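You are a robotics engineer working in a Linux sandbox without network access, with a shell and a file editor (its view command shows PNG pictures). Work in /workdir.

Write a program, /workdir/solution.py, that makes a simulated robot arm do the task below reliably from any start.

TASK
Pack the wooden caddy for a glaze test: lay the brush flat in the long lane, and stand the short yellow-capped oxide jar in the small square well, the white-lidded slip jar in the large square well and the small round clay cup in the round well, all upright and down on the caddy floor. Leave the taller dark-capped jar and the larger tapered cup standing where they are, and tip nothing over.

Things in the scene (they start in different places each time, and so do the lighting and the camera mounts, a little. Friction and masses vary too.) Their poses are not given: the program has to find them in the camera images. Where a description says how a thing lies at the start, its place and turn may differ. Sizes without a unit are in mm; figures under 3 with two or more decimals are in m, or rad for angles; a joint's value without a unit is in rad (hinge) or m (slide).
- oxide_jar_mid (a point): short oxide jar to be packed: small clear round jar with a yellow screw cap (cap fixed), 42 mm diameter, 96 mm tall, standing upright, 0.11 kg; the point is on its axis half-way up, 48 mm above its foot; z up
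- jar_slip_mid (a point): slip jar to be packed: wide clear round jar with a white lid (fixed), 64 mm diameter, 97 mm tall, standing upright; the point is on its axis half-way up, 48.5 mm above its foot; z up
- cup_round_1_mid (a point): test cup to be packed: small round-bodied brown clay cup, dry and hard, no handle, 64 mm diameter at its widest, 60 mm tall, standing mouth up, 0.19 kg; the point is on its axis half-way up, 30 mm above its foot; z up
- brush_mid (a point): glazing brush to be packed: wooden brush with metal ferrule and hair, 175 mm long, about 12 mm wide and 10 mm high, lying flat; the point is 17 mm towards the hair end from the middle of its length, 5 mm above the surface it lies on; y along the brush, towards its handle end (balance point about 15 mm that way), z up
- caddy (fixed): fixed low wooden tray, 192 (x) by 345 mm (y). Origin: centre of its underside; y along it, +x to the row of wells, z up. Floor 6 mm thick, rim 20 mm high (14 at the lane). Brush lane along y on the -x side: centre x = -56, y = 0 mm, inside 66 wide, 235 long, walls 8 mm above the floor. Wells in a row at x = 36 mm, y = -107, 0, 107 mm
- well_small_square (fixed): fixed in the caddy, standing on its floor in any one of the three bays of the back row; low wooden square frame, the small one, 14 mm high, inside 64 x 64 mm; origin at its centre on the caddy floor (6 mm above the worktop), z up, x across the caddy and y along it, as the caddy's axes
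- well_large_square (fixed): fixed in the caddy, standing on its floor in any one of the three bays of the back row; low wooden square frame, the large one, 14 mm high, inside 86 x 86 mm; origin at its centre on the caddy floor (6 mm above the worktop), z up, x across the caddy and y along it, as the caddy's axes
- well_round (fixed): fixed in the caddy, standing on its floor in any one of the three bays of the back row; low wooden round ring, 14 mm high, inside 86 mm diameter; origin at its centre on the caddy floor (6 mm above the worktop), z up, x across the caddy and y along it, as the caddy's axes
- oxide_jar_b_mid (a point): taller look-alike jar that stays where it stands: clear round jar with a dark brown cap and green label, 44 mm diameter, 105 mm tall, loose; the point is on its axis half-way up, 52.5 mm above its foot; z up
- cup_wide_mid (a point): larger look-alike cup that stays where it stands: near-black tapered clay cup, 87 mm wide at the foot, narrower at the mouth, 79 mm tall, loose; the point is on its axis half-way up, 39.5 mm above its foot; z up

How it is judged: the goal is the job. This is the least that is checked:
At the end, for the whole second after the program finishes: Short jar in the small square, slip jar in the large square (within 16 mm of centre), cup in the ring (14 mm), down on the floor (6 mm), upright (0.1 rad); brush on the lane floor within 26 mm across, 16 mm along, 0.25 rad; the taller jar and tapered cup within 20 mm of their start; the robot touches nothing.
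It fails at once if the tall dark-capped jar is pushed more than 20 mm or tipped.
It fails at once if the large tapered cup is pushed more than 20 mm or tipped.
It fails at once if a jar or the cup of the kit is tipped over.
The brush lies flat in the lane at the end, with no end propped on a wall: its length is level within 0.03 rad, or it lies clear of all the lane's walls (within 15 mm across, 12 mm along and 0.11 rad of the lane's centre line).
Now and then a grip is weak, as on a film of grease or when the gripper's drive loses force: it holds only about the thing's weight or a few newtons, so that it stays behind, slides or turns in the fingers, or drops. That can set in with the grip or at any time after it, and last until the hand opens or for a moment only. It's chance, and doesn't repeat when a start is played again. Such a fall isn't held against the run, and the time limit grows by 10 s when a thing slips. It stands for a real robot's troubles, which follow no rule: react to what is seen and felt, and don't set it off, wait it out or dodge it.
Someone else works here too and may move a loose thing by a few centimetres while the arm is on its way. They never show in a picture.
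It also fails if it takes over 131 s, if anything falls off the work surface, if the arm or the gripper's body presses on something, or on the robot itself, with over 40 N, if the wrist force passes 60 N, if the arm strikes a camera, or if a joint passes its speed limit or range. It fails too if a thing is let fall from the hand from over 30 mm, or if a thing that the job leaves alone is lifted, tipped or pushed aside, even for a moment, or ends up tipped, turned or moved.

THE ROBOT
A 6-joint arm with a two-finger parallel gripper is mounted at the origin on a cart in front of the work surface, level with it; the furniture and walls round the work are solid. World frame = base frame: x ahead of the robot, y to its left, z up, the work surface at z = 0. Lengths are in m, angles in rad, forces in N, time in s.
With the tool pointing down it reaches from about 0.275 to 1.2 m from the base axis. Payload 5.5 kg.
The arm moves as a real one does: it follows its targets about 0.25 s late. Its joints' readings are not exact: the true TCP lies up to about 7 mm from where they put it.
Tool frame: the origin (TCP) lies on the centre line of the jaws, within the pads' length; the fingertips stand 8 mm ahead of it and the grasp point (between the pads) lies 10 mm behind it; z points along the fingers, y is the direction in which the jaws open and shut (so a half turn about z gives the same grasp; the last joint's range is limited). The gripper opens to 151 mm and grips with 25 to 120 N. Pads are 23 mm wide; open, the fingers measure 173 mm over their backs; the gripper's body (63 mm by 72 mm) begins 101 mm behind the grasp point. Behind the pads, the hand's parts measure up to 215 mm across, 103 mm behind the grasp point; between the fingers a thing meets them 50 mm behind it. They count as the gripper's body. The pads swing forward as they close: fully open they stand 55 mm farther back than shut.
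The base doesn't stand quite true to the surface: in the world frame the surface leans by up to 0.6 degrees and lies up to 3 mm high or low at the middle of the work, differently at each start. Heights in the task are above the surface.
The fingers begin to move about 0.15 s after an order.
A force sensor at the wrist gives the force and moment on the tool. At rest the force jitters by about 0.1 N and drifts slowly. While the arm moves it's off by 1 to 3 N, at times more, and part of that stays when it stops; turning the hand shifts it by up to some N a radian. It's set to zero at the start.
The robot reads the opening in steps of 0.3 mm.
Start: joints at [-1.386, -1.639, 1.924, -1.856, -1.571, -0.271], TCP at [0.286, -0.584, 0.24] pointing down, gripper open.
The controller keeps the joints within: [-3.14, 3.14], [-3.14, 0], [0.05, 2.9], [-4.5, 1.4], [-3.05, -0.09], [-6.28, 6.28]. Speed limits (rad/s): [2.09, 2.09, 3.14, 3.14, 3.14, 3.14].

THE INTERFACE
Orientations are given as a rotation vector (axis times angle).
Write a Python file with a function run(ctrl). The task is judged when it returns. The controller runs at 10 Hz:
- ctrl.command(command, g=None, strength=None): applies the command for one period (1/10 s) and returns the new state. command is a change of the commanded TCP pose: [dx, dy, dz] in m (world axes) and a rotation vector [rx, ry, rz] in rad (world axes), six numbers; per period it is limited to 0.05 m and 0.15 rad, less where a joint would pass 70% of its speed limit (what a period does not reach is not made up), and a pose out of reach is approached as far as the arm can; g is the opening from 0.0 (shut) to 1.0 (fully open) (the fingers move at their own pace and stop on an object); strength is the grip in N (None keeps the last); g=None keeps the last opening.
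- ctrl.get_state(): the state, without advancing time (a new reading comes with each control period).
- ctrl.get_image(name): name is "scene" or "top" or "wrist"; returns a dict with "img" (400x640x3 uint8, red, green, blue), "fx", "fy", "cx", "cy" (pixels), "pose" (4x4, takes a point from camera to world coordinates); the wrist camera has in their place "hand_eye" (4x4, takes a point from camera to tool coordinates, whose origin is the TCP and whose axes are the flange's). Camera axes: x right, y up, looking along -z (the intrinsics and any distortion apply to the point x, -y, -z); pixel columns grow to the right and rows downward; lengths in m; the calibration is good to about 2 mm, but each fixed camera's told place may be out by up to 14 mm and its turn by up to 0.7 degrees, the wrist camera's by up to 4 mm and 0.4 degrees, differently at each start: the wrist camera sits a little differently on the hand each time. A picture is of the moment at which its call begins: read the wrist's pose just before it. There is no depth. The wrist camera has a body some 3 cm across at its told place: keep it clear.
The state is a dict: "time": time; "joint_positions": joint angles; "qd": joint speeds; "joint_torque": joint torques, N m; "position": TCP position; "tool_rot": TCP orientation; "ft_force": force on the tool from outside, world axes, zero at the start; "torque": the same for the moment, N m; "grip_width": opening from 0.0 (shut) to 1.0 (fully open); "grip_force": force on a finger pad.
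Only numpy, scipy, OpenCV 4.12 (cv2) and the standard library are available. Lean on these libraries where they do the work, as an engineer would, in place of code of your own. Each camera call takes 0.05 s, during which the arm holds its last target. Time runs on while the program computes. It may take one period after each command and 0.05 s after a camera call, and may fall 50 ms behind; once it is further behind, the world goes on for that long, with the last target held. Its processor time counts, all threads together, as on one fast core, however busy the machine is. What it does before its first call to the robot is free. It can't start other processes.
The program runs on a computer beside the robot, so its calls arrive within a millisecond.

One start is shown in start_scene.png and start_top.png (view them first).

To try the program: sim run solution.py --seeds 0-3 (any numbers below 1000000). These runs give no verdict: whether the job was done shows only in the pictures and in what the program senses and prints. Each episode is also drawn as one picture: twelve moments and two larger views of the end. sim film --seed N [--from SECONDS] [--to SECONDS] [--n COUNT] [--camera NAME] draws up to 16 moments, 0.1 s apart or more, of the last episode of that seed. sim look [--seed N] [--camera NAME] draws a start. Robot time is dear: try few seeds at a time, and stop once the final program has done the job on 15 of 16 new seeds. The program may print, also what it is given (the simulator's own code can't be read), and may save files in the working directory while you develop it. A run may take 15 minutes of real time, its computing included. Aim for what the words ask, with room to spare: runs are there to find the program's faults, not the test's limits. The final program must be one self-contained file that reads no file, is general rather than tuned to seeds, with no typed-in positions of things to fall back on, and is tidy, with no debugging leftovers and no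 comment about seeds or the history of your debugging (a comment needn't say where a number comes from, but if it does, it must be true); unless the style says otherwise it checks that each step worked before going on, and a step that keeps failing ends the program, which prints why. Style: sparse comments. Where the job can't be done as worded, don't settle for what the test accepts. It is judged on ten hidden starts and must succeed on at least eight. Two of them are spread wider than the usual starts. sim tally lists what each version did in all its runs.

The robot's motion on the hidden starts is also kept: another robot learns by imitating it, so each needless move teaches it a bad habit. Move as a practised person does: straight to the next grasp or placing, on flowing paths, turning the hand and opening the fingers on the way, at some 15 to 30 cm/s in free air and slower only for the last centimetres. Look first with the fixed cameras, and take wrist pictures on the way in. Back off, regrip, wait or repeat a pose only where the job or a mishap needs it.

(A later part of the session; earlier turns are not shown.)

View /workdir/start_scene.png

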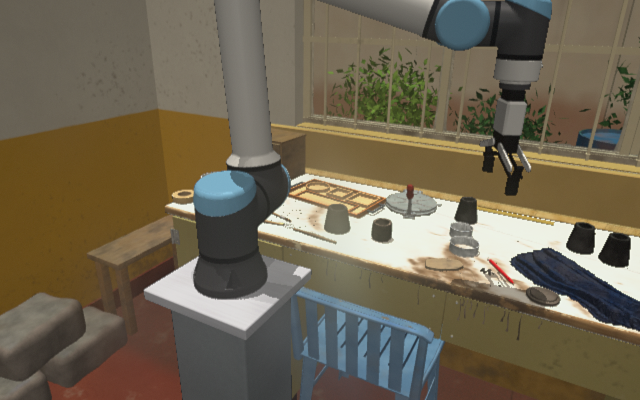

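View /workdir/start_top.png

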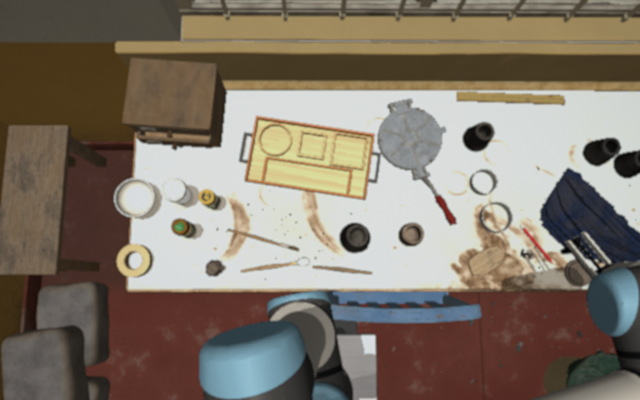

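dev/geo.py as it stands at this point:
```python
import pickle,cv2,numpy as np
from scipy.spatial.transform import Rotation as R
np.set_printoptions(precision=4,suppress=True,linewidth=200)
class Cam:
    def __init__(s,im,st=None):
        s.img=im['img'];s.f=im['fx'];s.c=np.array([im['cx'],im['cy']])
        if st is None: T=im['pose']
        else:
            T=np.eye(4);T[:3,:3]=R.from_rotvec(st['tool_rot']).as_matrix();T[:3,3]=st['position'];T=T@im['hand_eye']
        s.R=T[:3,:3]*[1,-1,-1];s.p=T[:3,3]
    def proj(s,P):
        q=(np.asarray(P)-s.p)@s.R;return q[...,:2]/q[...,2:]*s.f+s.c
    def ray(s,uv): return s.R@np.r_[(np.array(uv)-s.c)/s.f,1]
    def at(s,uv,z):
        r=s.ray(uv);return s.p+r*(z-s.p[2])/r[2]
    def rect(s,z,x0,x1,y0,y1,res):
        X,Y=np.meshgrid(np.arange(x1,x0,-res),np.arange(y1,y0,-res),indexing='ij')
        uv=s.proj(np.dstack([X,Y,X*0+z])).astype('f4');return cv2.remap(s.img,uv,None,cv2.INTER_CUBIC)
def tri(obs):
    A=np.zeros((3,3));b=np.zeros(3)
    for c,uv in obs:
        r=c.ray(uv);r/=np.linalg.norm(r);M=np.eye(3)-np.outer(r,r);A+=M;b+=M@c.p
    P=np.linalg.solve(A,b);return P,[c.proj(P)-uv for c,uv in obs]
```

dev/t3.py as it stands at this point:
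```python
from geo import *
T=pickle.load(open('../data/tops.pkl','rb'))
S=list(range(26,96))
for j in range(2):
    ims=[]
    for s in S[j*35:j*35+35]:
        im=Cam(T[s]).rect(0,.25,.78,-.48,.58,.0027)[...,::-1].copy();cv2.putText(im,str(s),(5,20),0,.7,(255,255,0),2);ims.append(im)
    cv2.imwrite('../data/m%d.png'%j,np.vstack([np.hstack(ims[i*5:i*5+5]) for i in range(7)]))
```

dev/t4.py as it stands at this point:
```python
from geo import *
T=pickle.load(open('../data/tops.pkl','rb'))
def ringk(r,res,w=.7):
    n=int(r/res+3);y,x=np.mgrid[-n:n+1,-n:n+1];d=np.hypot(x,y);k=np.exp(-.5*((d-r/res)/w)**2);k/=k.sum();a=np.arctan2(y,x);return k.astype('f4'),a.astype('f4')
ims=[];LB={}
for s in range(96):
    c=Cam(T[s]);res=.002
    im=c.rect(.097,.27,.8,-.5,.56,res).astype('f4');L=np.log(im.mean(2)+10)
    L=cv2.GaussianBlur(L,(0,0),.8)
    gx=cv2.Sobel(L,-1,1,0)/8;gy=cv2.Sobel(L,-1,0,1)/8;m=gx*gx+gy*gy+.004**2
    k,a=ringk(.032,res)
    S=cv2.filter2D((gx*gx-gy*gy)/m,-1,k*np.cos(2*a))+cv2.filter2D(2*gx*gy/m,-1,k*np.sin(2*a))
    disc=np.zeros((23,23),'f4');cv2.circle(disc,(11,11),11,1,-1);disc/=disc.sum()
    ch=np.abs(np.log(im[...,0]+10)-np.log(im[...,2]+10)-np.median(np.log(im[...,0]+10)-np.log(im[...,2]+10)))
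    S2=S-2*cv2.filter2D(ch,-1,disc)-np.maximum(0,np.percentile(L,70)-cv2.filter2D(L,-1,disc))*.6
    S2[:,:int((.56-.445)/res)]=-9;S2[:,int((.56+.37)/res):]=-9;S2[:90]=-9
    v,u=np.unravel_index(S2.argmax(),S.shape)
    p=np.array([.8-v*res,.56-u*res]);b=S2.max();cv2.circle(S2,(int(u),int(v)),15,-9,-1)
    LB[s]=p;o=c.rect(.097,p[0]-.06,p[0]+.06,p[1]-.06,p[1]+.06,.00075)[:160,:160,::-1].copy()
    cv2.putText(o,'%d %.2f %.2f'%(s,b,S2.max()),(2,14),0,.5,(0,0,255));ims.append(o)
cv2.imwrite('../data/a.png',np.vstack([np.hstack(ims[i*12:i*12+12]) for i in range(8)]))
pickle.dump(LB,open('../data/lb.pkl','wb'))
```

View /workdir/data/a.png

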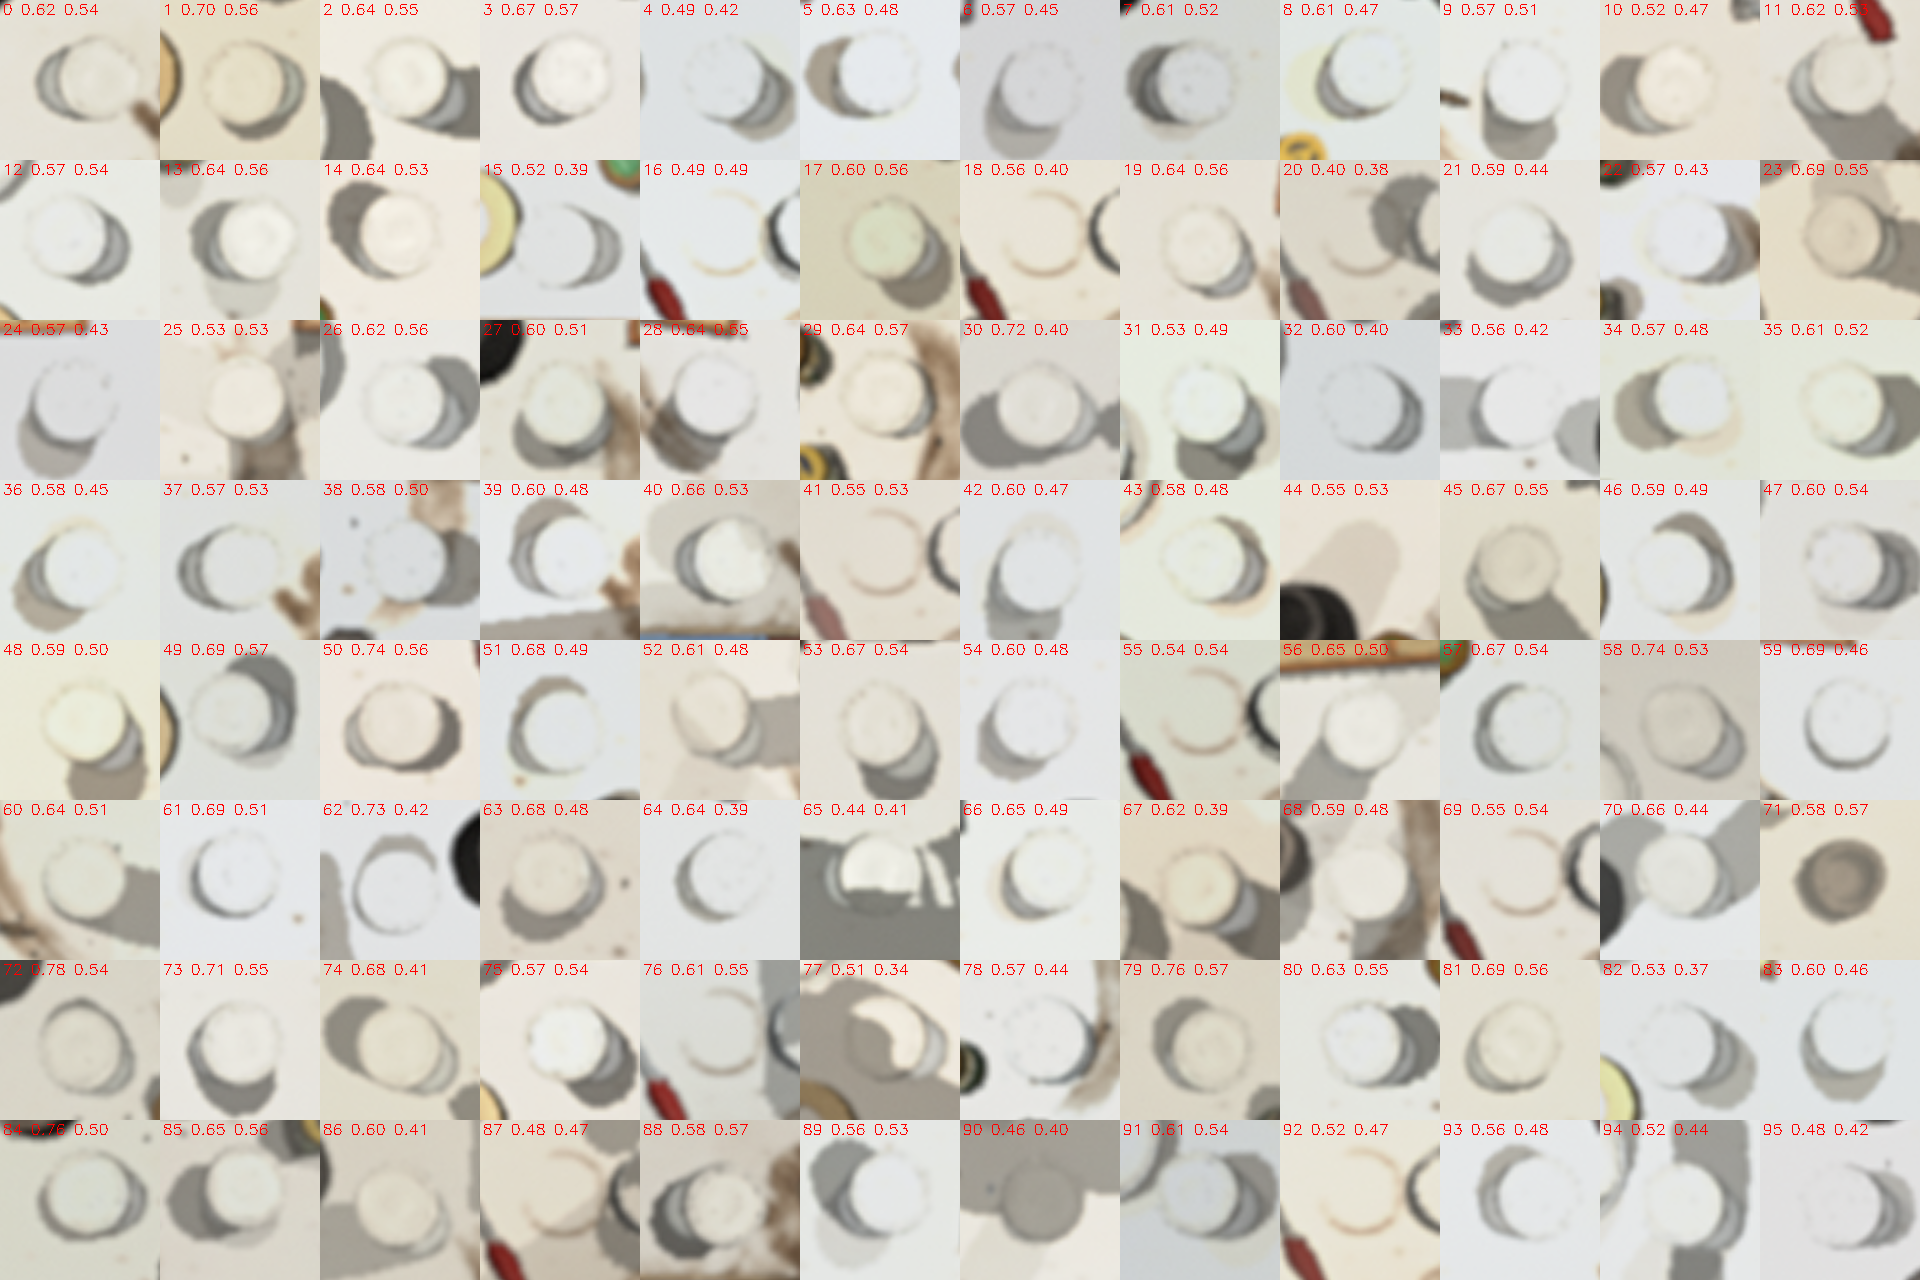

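```bash
cd /workdir; mkdir -p data/wl; for s in $(seq 0 39); do p=$(sim look --seed $s --camera wrist | awk '{print $2}'); mv $p data/wl/$s.png; done; cd dev; cat > t5.py <<'E'
from geo import *
ims=[]
for s in range(24):
    im=cv2.imread('../data/wl/%d.png'%s)
    ims.append(cv2.resize(np.hstack([im[220:290,130:200],im[220:290,400:470]]),None,fx=3,fy=3,interpolation=cv2.INTER_NEAREST))
cv2.imwrite('../data/a.png',np.vstack([np.hstack(ims[i*4:i*4+4]) for i in range(6)]))
d=pickle.load(open('../data/fly_485832.pkl','rb'))
C=[Cam(im,s) for s,im in d['w']];top=Cam(d['top'])
o=[c.rect(.005,.385,.46,-.05,.21,.0002)[:370,:1300,::-1] for c in (C[11],C[13],top)]
cv2.imwrite('../data/b.png',np.vstack(o))
E
python3 t5.py
```

View /workdir/data/a.png

View /workdir/data/b.png

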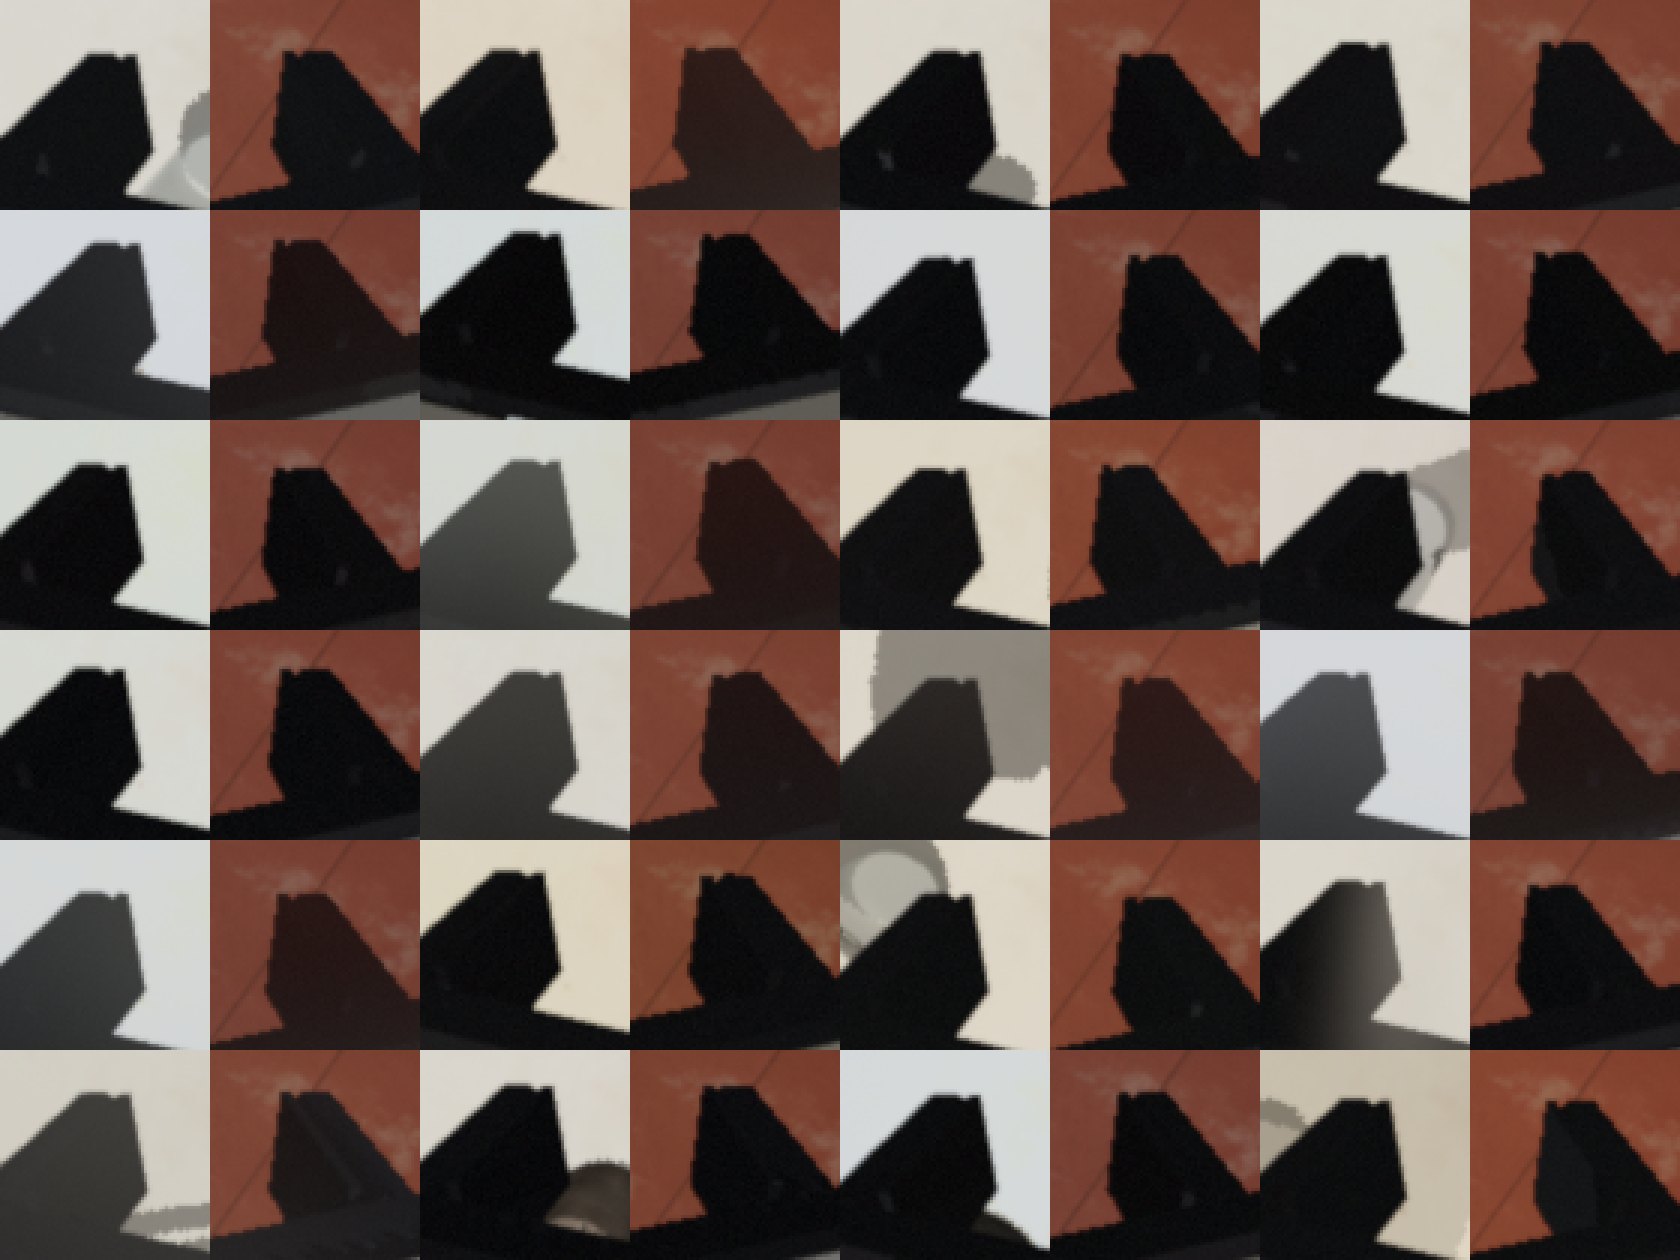

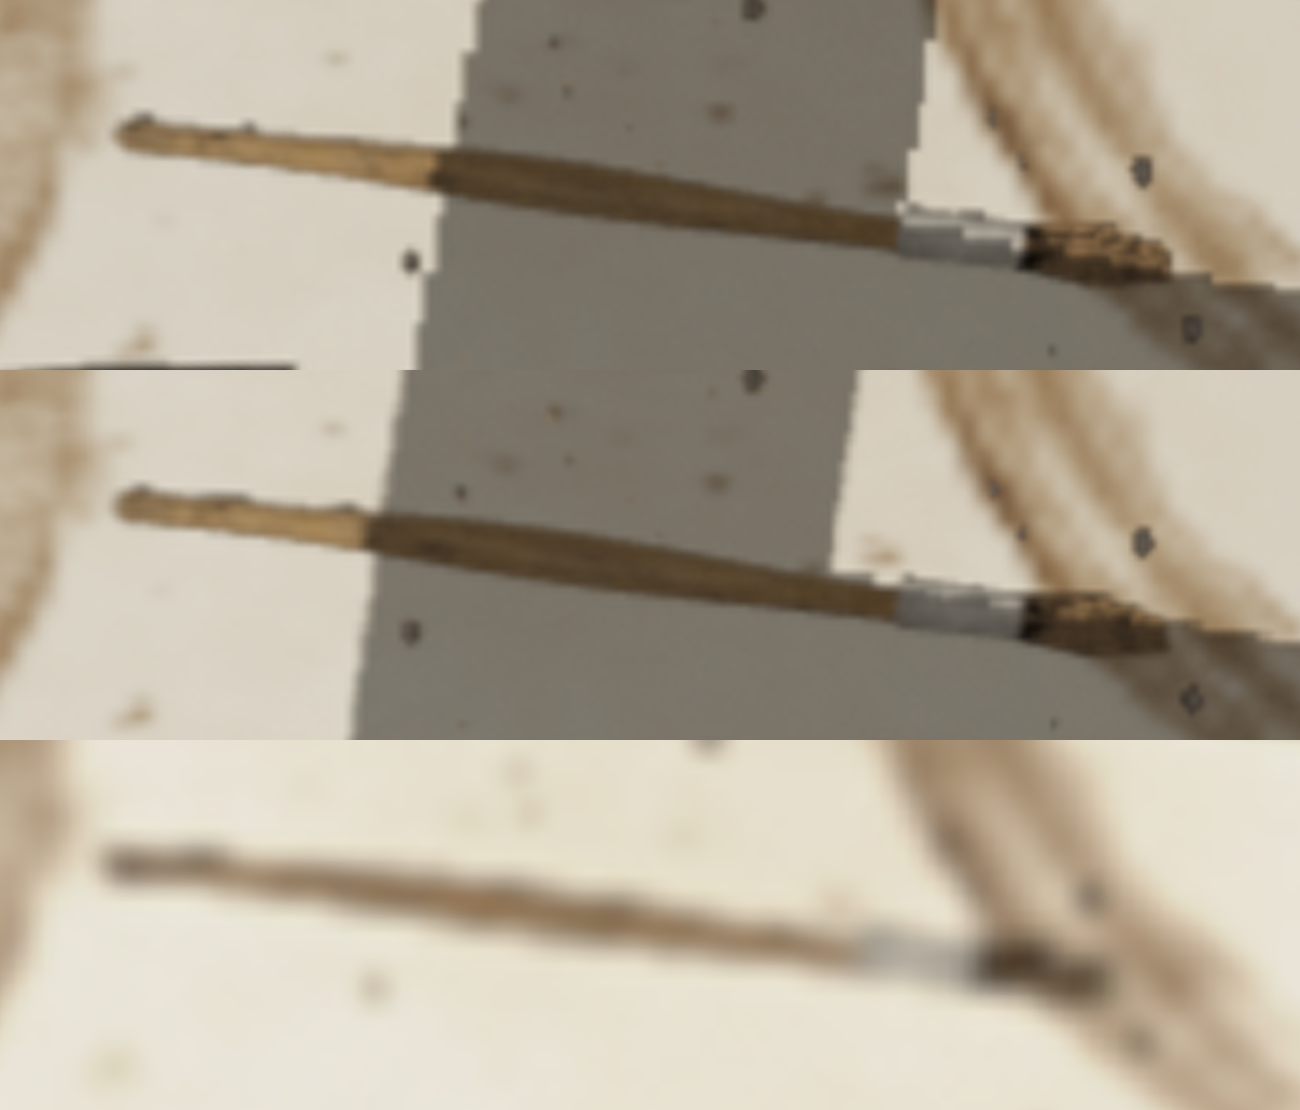

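```bash
cd /workdir/dev; cat > vis.py <<'E'
import itertools
from collections import namedtuple

import cv2
import numpy as np
from scipy import ndimage
from scipy.optimize import least_squares
from scipy.spatial import cKDTree
from scipy.spatial.transform import Rotation as Rot

cv2.setNumThreads(1)

Round = namedtuple("Round", "height radius mark_z mark_r")
ROUNDS = {
    "oxide jar": Round(0.096, 0.021, 0.096, 0.0195),
    "slip jar": Round(0.097, 0.032, 0.096, 0.031),
    "cup": Round(0.060, 0.032, 0.032, 0.033),
    "tall jar": Round(0.105, 0.022, 0.105, 0.021),
    "wide cup": Round(0.079, 0.0435, 0.010, 0.044),
}
LIGHT, WARM, GREEN, SEEN = range(4)
BENCH_MID, BENCH_HALF = np.array([0.54, 0.03]), np.array([0.29, 0.52])
CADDY_HALF = np.array([0.096, 0.1725])
BAYS = np.array([[0.036, -0.107], [0.036, 0.0], [0.036, 0.107]])


def turn(angle):
    c, s = np.cos(angle), np.sin(angle)
    return np.array([[c, -s], [s, c]])


def at_height(xy, z):
    xy = np.asarray(xy, float)
    return np.concatenate([xy, np.broadcast_to(z, xy.shape[:-1])[..., None]], -1)


def circle(n):
    a = np.arange(n) * 2 * np.pi / n
    return np.c_[np.cos(a), np.sin(a)]


def ramp(x, low, high):
    return np.clip((x - low) / (high - low), 0, 1)


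class View:
    """A picture as log brightness and two log colour ratios, all relative to the white worktop."""

    def __init__(self, shot, pose, seen=None):
        self.K = np.array([[shot["fx"], 0, shot["cx"]], [0, shot["fy"], shot["cy"]], [0, 0, 1]])
        self.axes, self.eye = pose[:3, :3] * [1, -1, -1], pose[:3, 3].copy()
        log = cv2.LUT(shot["img"], np.log(np.arange(256, dtype=np.float32) + 10))
        mix = np.array([[1 / 3, 1 / 3, 1 / 3], [1, 0, -1], [-1, 1, 0]], np.float32)
        some = log[::8, ::8].reshape(-1, 3)
        white = np.median(some[some[:, 2] >= np.percentile(some[:, 2], 90)], 0)
        img = cv2.transform(log, np.c_[mix, -mix @ white])
        self.img = cv2.merge([img, np.ones(img.shape[:2], np.float32) if seen is None else seen])

    def project(self, points):
        q = (points - self.eye) @ self.axes @ self.K.T
        return q[..., :2] / np.maximum(q[..., 2:], 1e-3)

    def sample(self, points):
        uv = self.project(points).astype(np.float32).reshape(-1, points.shape[-2], 2)
        return cv2.remap(self.img, uv, None, cv2.INTER_LINEAR).reshape(*points.shape[:-1], 4)

    def patch(self, centre, z, half, res, angle=0.0):
        """The level plane at height z seen from straight above, and a map from its cells to x, y."""
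        n = np.ceil(np.asarray(half) / res).astype(int)
        step = turn(angle) * res
        corner = centre - step @ n
        plane = np.c_[at_height(step[:, 1], 0), at_height(step[:, 0], 0), at_height(corner, z) - self.eye]
        img = cv2.warpPerspective(self.img, self.K @ self.axes.T @ plane, (2 * n[1] + 1, 2 * n[0] + 1),
                                  flags=cv2.INTER_LINEAR | cv2.WARP_INVERSE_MAP)
        return img, lambda cells: corner + np.asarray(cells) @ step.T


def edge_field(img, faint):
    """Edge direction at twice its angle, with a weight near 1 wherever the edge is stronger than faint."""
    smooth = cv2.GaussianBlur(img, (0, 0), 0.7)
    gi, gj = cv2.Sobel(smooth, -1, 0, 1, scale=1 / 8), cv2.Sobel(smooth, -1, 1, 0, scale=1 / 8)
    ii, jj, ij = (p[..., LIGHT] + 0.4 * p[..., WARM] for p in (gi * gi, gj * gj, gi * gj))
    weight = (smooth[..., SEEN] > 0.98) / (ii + jj + faint ** 2)
    return (ii - jj) * weight, 2 * ij * weight


def roundness(field, radius):
    i, j = np.mgrid[-int(radius) - 2:int(radius) + 3, -int(radius) - 2:int(radius) + 3]
    ring, a = np.exp(-(np.hypot(i, j) - radius) ** 2), 2 * np.arctan2(j, i)
    ring /= ring.sum()
    return sum(cv2.filter2D(f, -1, (ring * k).astype(np.float32), borderType=cv2.BORDER_CONSTANT)
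               for f, k in zip(field, (np.cos(a), np.sin(a))))


def peaks(score, count):
    cells = np.argwhere(score >= cv2.dilate(score, np.ones((5, 5))))
    return cells[np.argsort(-score[tuple(cells.T)])[:count]]


def cues(view, name, spots, level):
    shape = ROUNDS[name]
    toward = view.eye[:2] - spots
    angle = np.arctan2(toward[:, 1], toward[:, 0])[:, None] + np.arange(24) * np.pi / 12
    rays = np.stack([np.cos(angle), np.sin(angle)], -1)

    def band(r0, r1, z=shape.mark_z):
        radii = np.linspace(r0, r1, 5)[:, None, None, None]
        return np.moveaxis(view.sample(at_height(spots[:, None] + radii * rays, level + z)), -1, 0)

    r = shape.mark_r
    if name == "oxide jar":
        cap, out = band(0.013, 0.017), band(0.025, 0.030)
        return [ramp(cap[WARM], 0.3, 0.8).mean((0, 2)), ramp(cap[GREEN], -0.45, -0.25).mean((0, 2)),
                -ramp(out[WARM], 0.3, 0.6).mean((0, 2)), -ramp(band(0, 0.008)[GREEN], 0.1, 0.3).mean((0, 2))]
    if name == "tall jar":
        return [ramp(band(0, 0.008)[GREEN], 0.0, 0.3).mean((0, 2)), ramp(band(0.015, 0.018)[WARM], 0.2, 0.6).mean((0, 2))]
    if name == "wide cup":
        body = band(0.008, r - 0.005)
        return [ramp(-body[LIGHT], 0.4, 1.4).mean((0, 2)), -np.abs(body[WARM].mean((0, 2))),
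                -ramp(-band(r + 0.005, r + 0.012)[LIGHT], 0.4, 1.4).mean((0, 2))]
    if name == "cup":
        body, out = band(0.005, r - 0.005), band(r + 0.005, r + 0.010)
        return [ramp(out[LIGHT].mean(0) - band(r - 0.007, r - 0.003)[LIGHT].mean(0), 0, 0.5).mean(1),
                ramp(-body[LIGHT], 0.2, 0.5).mean((0, 2)), ramp(body[WARM].mean((0, 2)), 0, 0.15),
                -ramp(body[WARM], 0.4, 0.7).mean((0, 2)),
                ramp(band(0, 0.012, 0.01)[LIGHT].mean((0, 2)) - band(r - 0.009, r - 0.004)[LIGHT].mean((0, 2)), 0, 0.25)]
    lid, inner, rim, out = band(0.004, r - 0.005), band(r - 0.008, r - 0.004), band(r - 0.001, r + 0.007), band(r + 0.010, r + 0.016)
    near = np.cos(np.arange(24) * np.pi / 12) > 0.4
    far = np.cos(np.arange(24) * np.pi / 12) < -0.4
    drop = inner[LIGHT].mean(0) - rim[LIGHT].min(0)
    line = np.minimum(inner[LIGHT].mean(0), out[LIGHT].max(0)) - rim[LIGHT].min(0)
    tone = np.median(lid[LIGHT], (0, 2))
    return [ramp(drop[:, near], 0.02, 0.15).mean(1),
            -ramp(line[:, far], 0.05, 0.3).mean(1),
            -ramp(np.abs(lid[LIGHT] - tone[:, None]), 0.01, 0.06).mean((0, 2)),
            -ramp(-tone, 0.1, 0.9),
            -ramp(np.abs(np.median(lid[WARM], (0, 2))), 0.05, 0.3),
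            -ramp(rim[WARM].max(0)[:, near] - inner[WARM].mean(0)[:, near], 0.03, 0.2).mean(1),
            -ramp(out[WARM], 0.25, 0.5).mean((0, 2)),
            -ramp(-drop, 0, 0.1).mean(1)]
E
cat > t6.py <<'E'
from geo import pickle,Cam
from vis import *
import sys,time
T=pickle.load(open('../data/tops.pkl','rb'))
D={}
for name,sh in ROUNDS.items():
    ims=[];t=time.time()
    for s in range(96):
        v=View(T[s],T[s]['pose']);res=.002
        img,xy=v.patch(BENCH_MID,sh.mark_z,BENCH_HALF,res)
        S=roundness(edge_field(img,.006 if name=='slip jar' else .03),sh.mark_r/res);c=peaks(S,150);P=xy(c)
        F=np.array([S[tuple(c.T)]]+cues(v,name,P,0)).T
        sc=F.sum(1)+F[:,0];k=sc.argmax();p=P[k];D[name,s]=(P,F)
        sec=sc[np.linalg.norm(P-p,axis=1)>.03].max()
        o=Cam(T[s]).rect(sh.mark_z,p[0]-.06,p[0]+.06,p[1]-.06,p[1]+.06,.001)[:120,:120,::-1].copy()
        cv2.circle(o,(60,60),int(sh.mark_r*1000),(255,0,0));cv2.putText(o,'%d %.1f %.1f'%(s,sc[k],sec),(2,12),0,.42,(0,0,255));ims.append(o)
    print(name,(time.time()-t)/96)
    D[name]=np.vstack([np.hstack(ims[i*16:i*16+16]) for i in range(6)])
cv2.imwrite('../data/a.png',np.vstack([D['slip jar'],D['cup']]))
cv2.imwrite('../data/b.png',np.vstack([D['oxide jar'],D['tall jar'],D['wide cup']]))
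pickle.dump(D,open('../data/cand.pkl','wb'))
E
python3 t6.py
```

View /workdir/data/a.png

View /workdir/data/b.png

```text
oxide jar 0.02992827445268631
slip jar 0.03023816893498103
cup 0.029369279742240906
tall jar 0.026165577272574108
wide cup 0.027999510367711384
```

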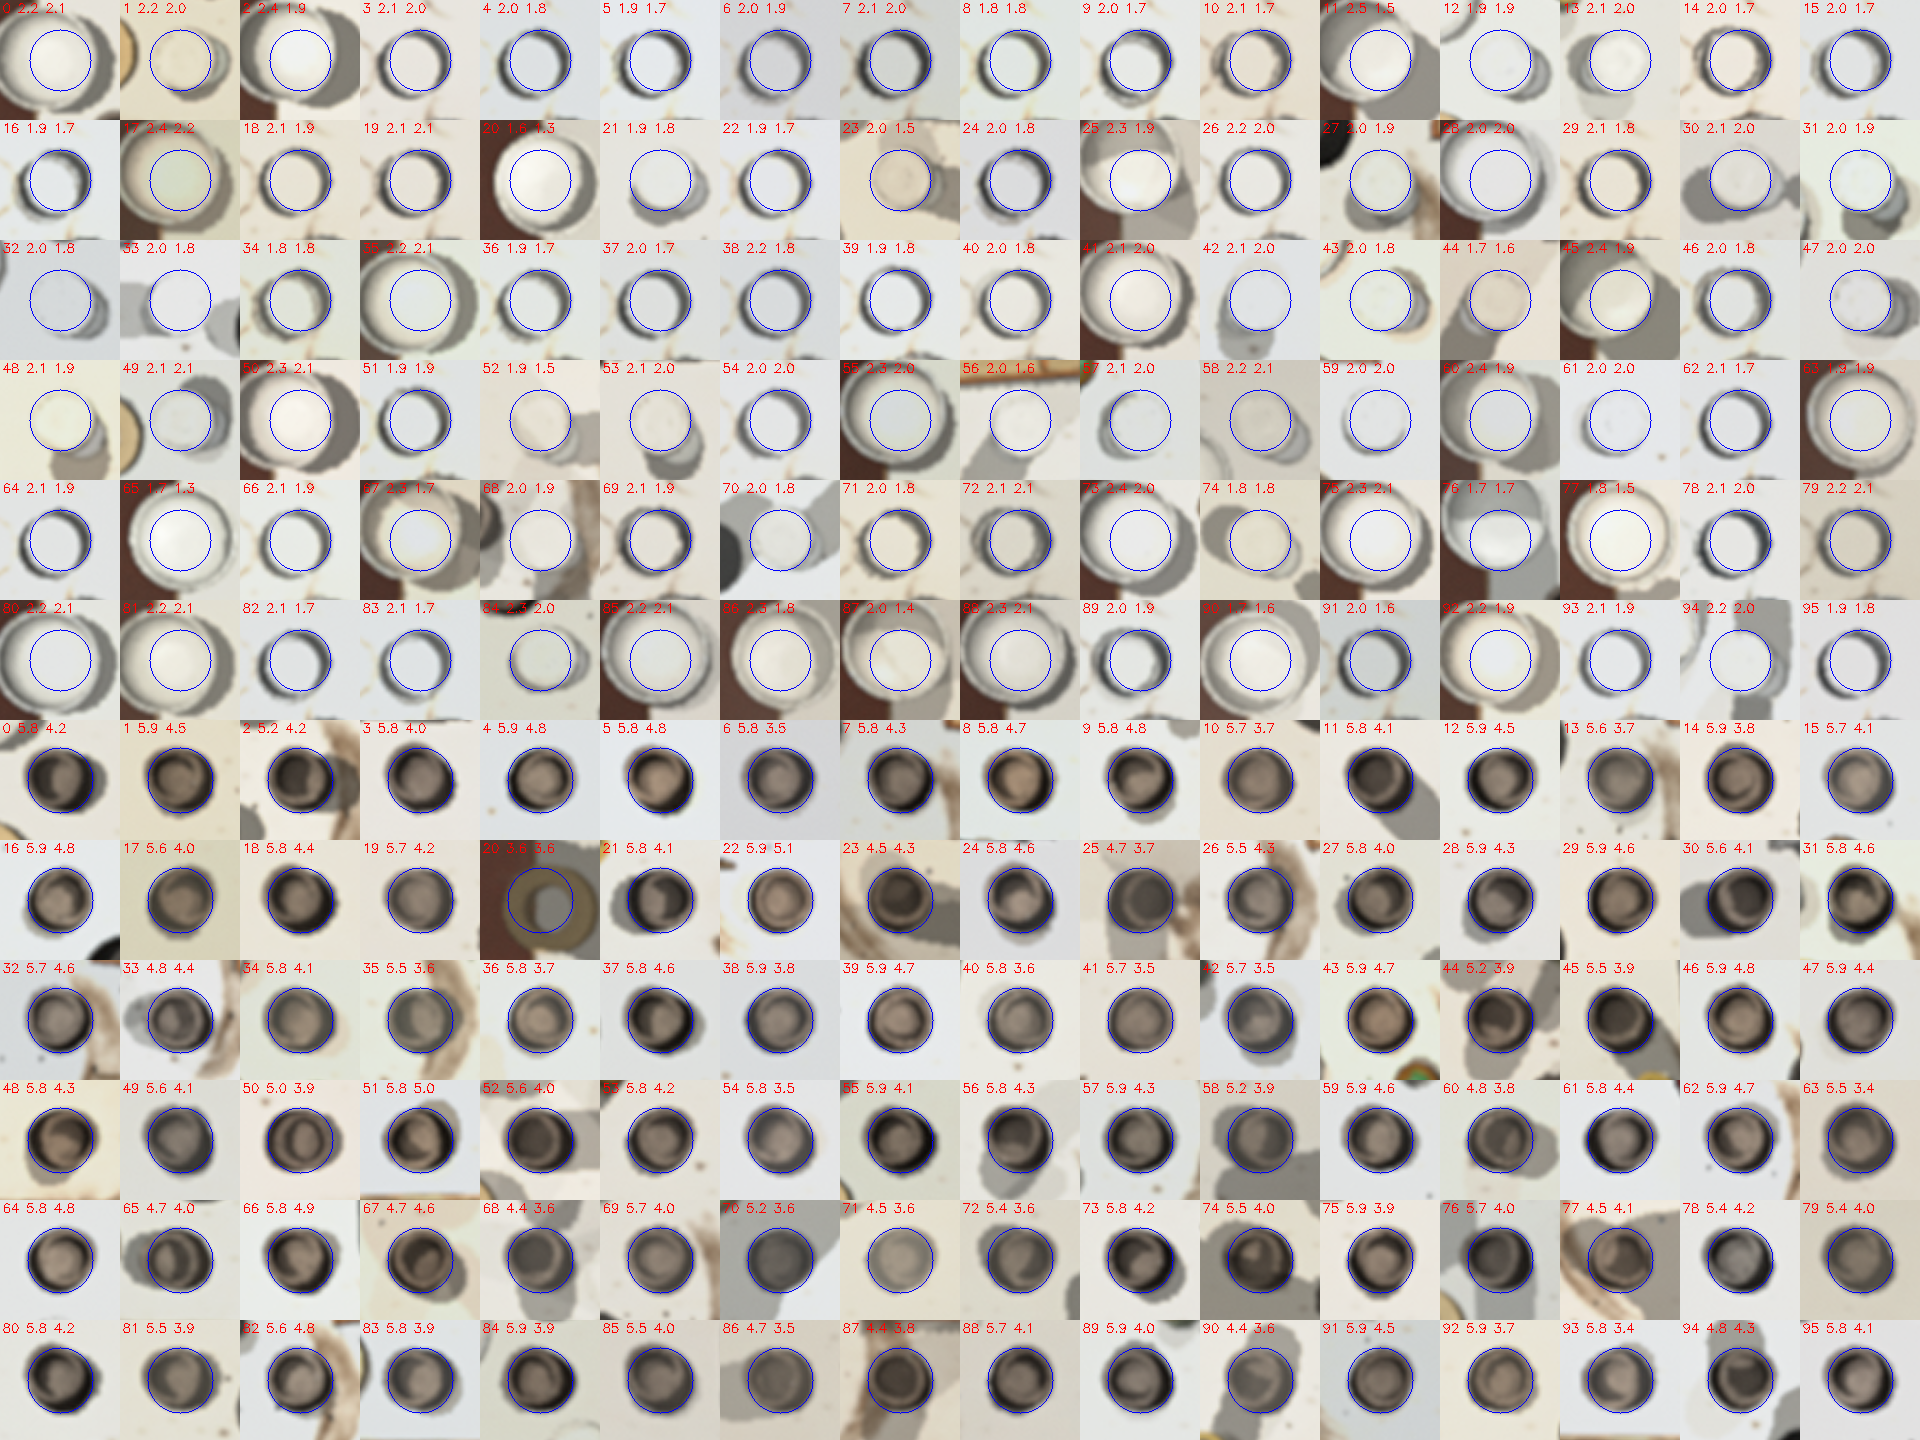

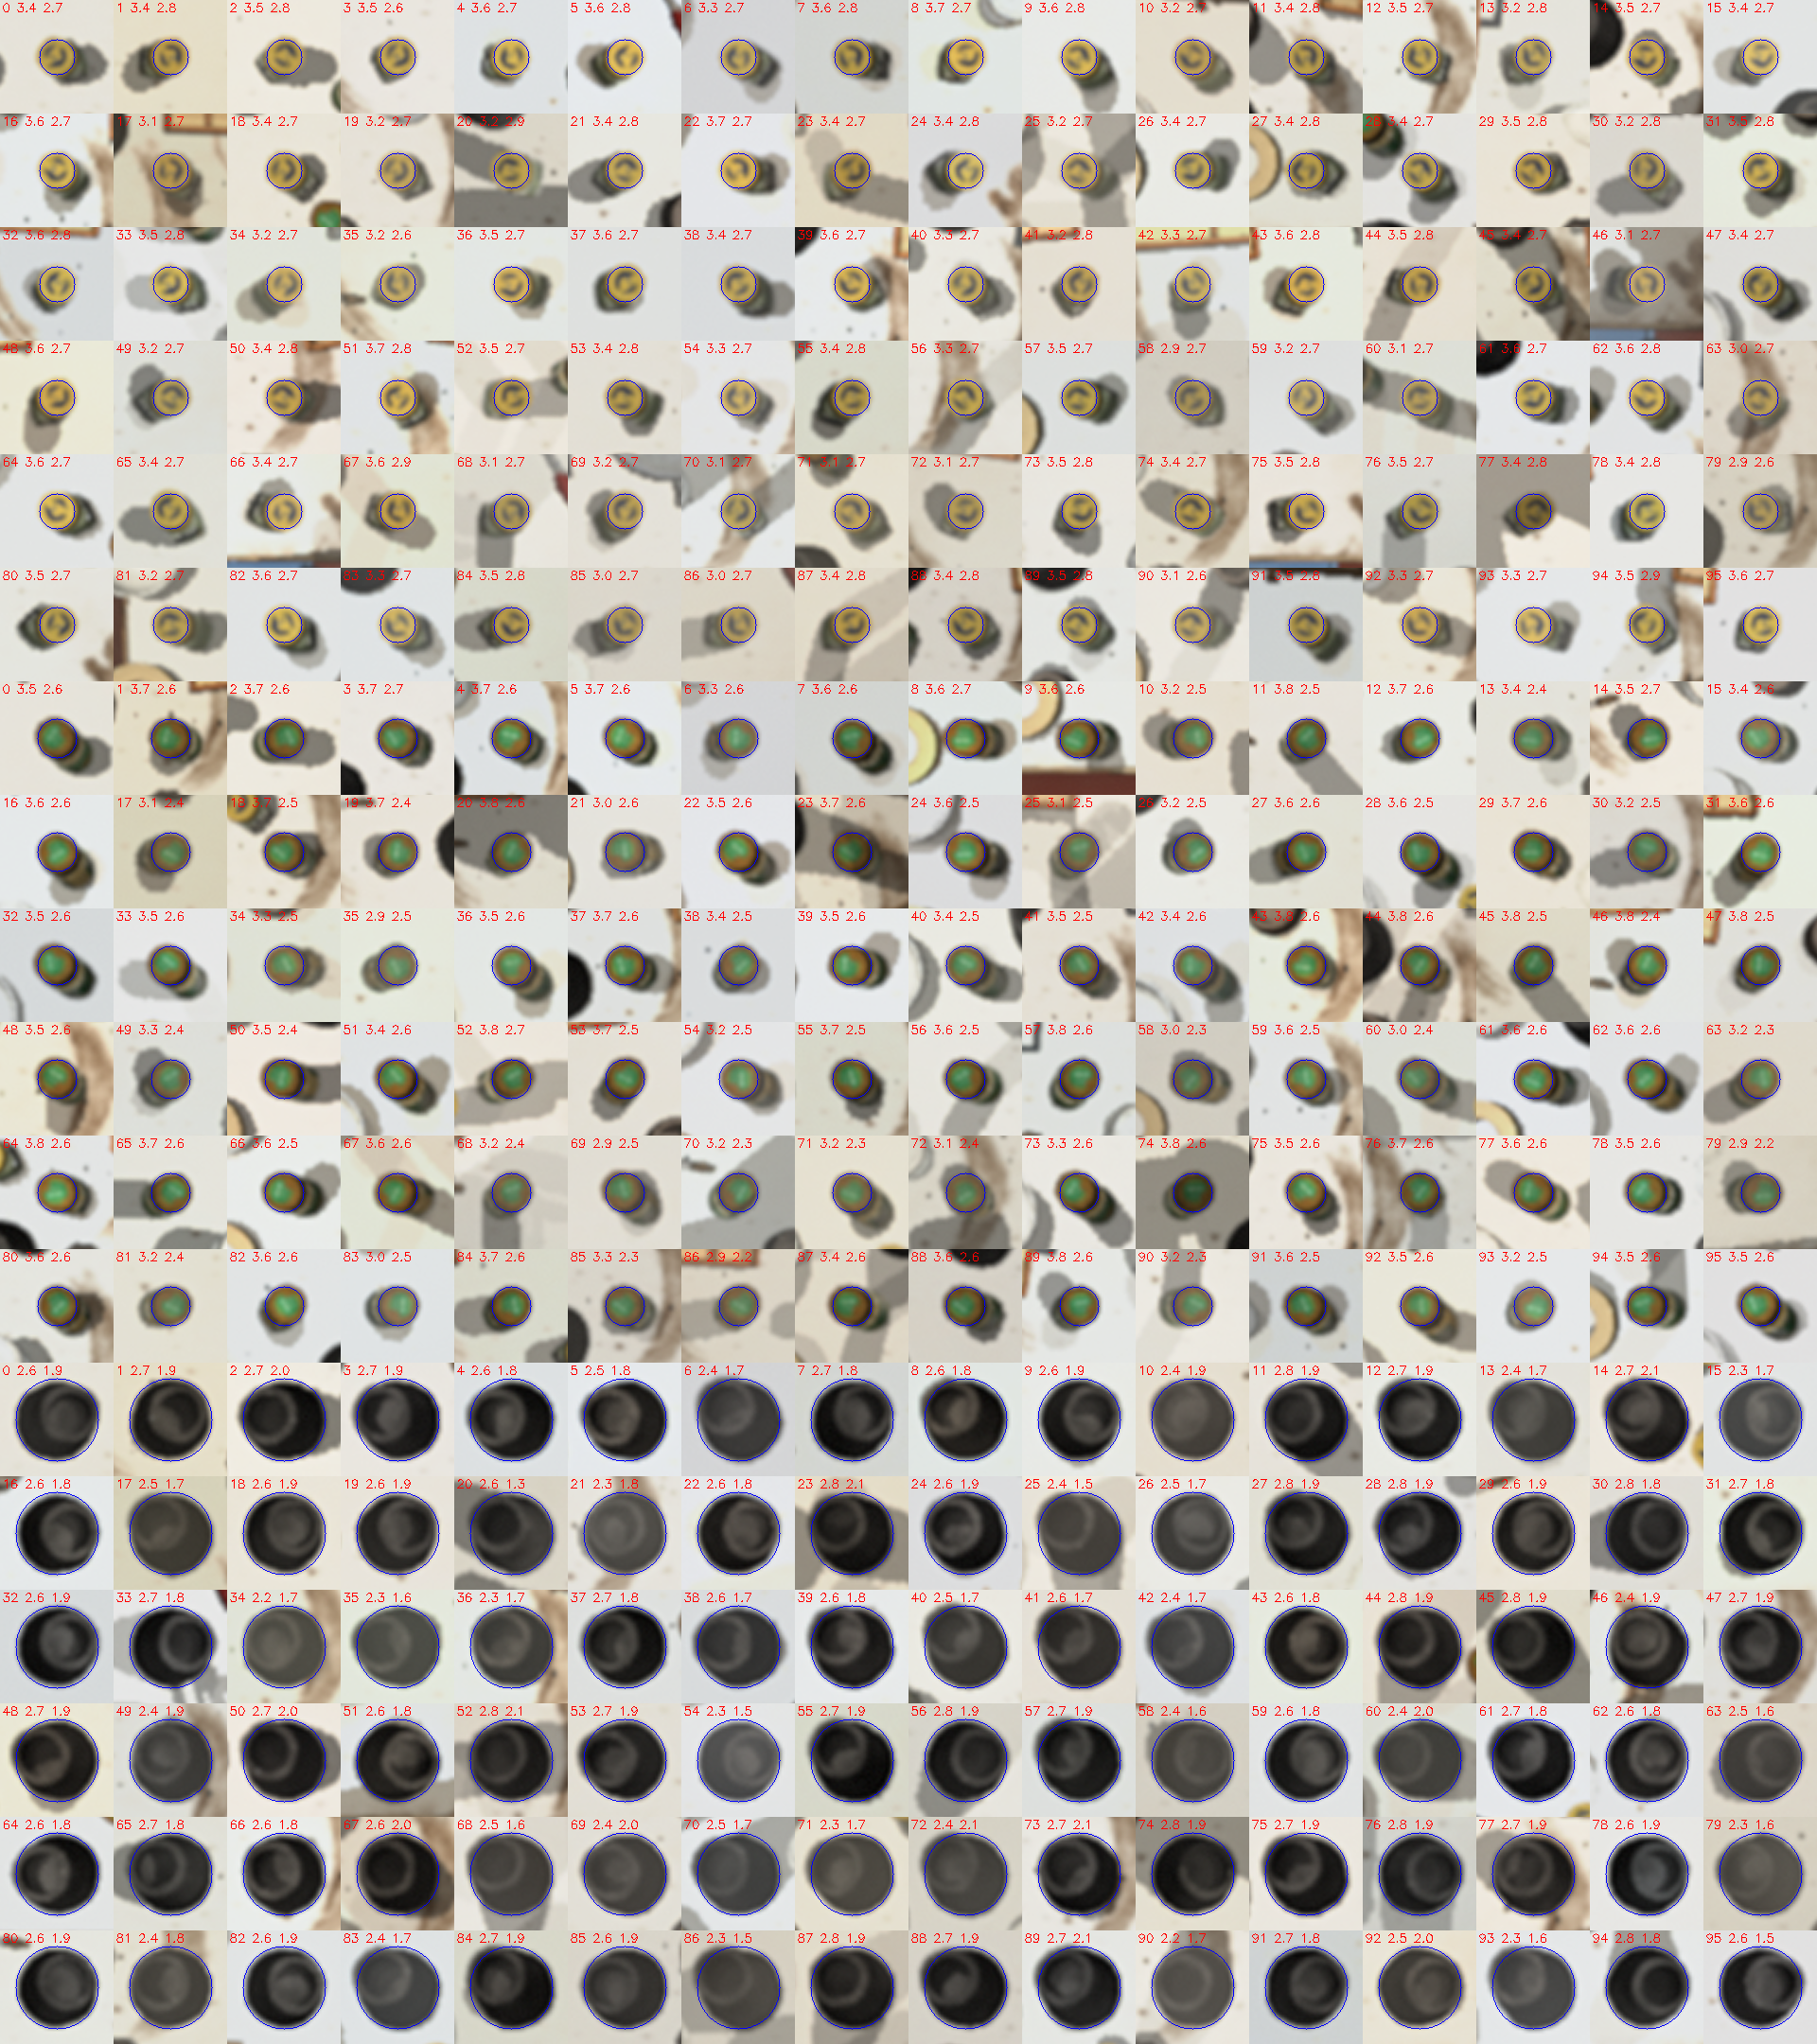

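```bash
cd /workdir/dev; cat > t7.py <<'E'
from geo import pickle,Cam
from vis import *
T=pickle.load(open('../data/tops.pkl','rb'));D=pickle.load(open('../data/cand.pkl','rb'))
LB={};ims=[]
for name in ('slip jar','cup'):
  for s in range(96):
    P,F=D[name,s];sc=F.sum(1)+F[:,0]
    sc[(P[:,1]>.452)|(P[:,1]<-.35)|(P[:,0]>.62)]=-9
    if (name,s)==('slip jar',18): p=Cam(T[s]).at((455,217),.096)[:2]
    else: p=P[sc.argmax()]
    LB[name,s]=p
    o=Cam(T[s]).rect(ROUNDS[name].mark_z,p[0]-.06,p[0]+.06,p[1]-.06,p[1]+.06,.001)[:120,:120,::-1].copy()
    cv2.putText(o,'%d'%s,(2,12),0,.42,(0,0,255));ims.append(o)
for name in ('oxide jar','tall jar','wide cup'):
  for s in range(96):
    P,F=D[name,s];LB[name,s]=P[(F.sum(1)+F[:,0]).argmax()]
cv2.imwrite('../data/a.png',np.vstack([np.hstack(ims[i*16:i*16+16]) for i in range(6)]+[np.hstack(ims[112:128])]))
pickle.dump(LB,open('../data/lb.pkl','wb'))
A=np.array(list(LB.values()));print(A.min(0),A.max(0))
g=[]
for s in range(96):
    g.append(min(np.linalg.norm(LB[a,s]-LB[b,s])-ROUNDS[a].radius-ROUNDS[b].radius for a,b in itertools.combinations(ROUNDS,2)))
print(np.sort(g).round(3))
E
python3 t7.py
```

View /workdir/data/a.png

```text
[ 0.308 -0.328] [0.61  0.446]
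[0.002 0.021 0.021 0.022 0.025 0.025 0.026 0.026 0.026 0.026 0.027 0.027 0.028 0.028 0.029 0.03  0.03  0.03  0.031 0.031 0.032 0.032 0.032 0.032 0.032 0.032 0.032 0.032 0.033 0.033 0.033 0.033 0.033
 0.033 0.033 0.034 0.034 0.034 0.034 0.035 0.035 0.035 0.036 0.037 0.037 0.038 0.038 0.038 0.038 0.038 0.038 0.038 0.038 0.039 0.039 0.039 0.039 0.04  0.04  0.041 0.041 0.041 0.042 0.042 0.042 0.042
 0.043 0.044 0.044 0.044 0.044 0.045 0.045 0.045 0.046 0.046 0.046 0.046 0.047 0.047 0.05  0.052 0.052 0.053 0.054 0.054 0.055 0.055 0.057 0.061 0.062 0.064 0.068 0.069 0.072 0.072]
```

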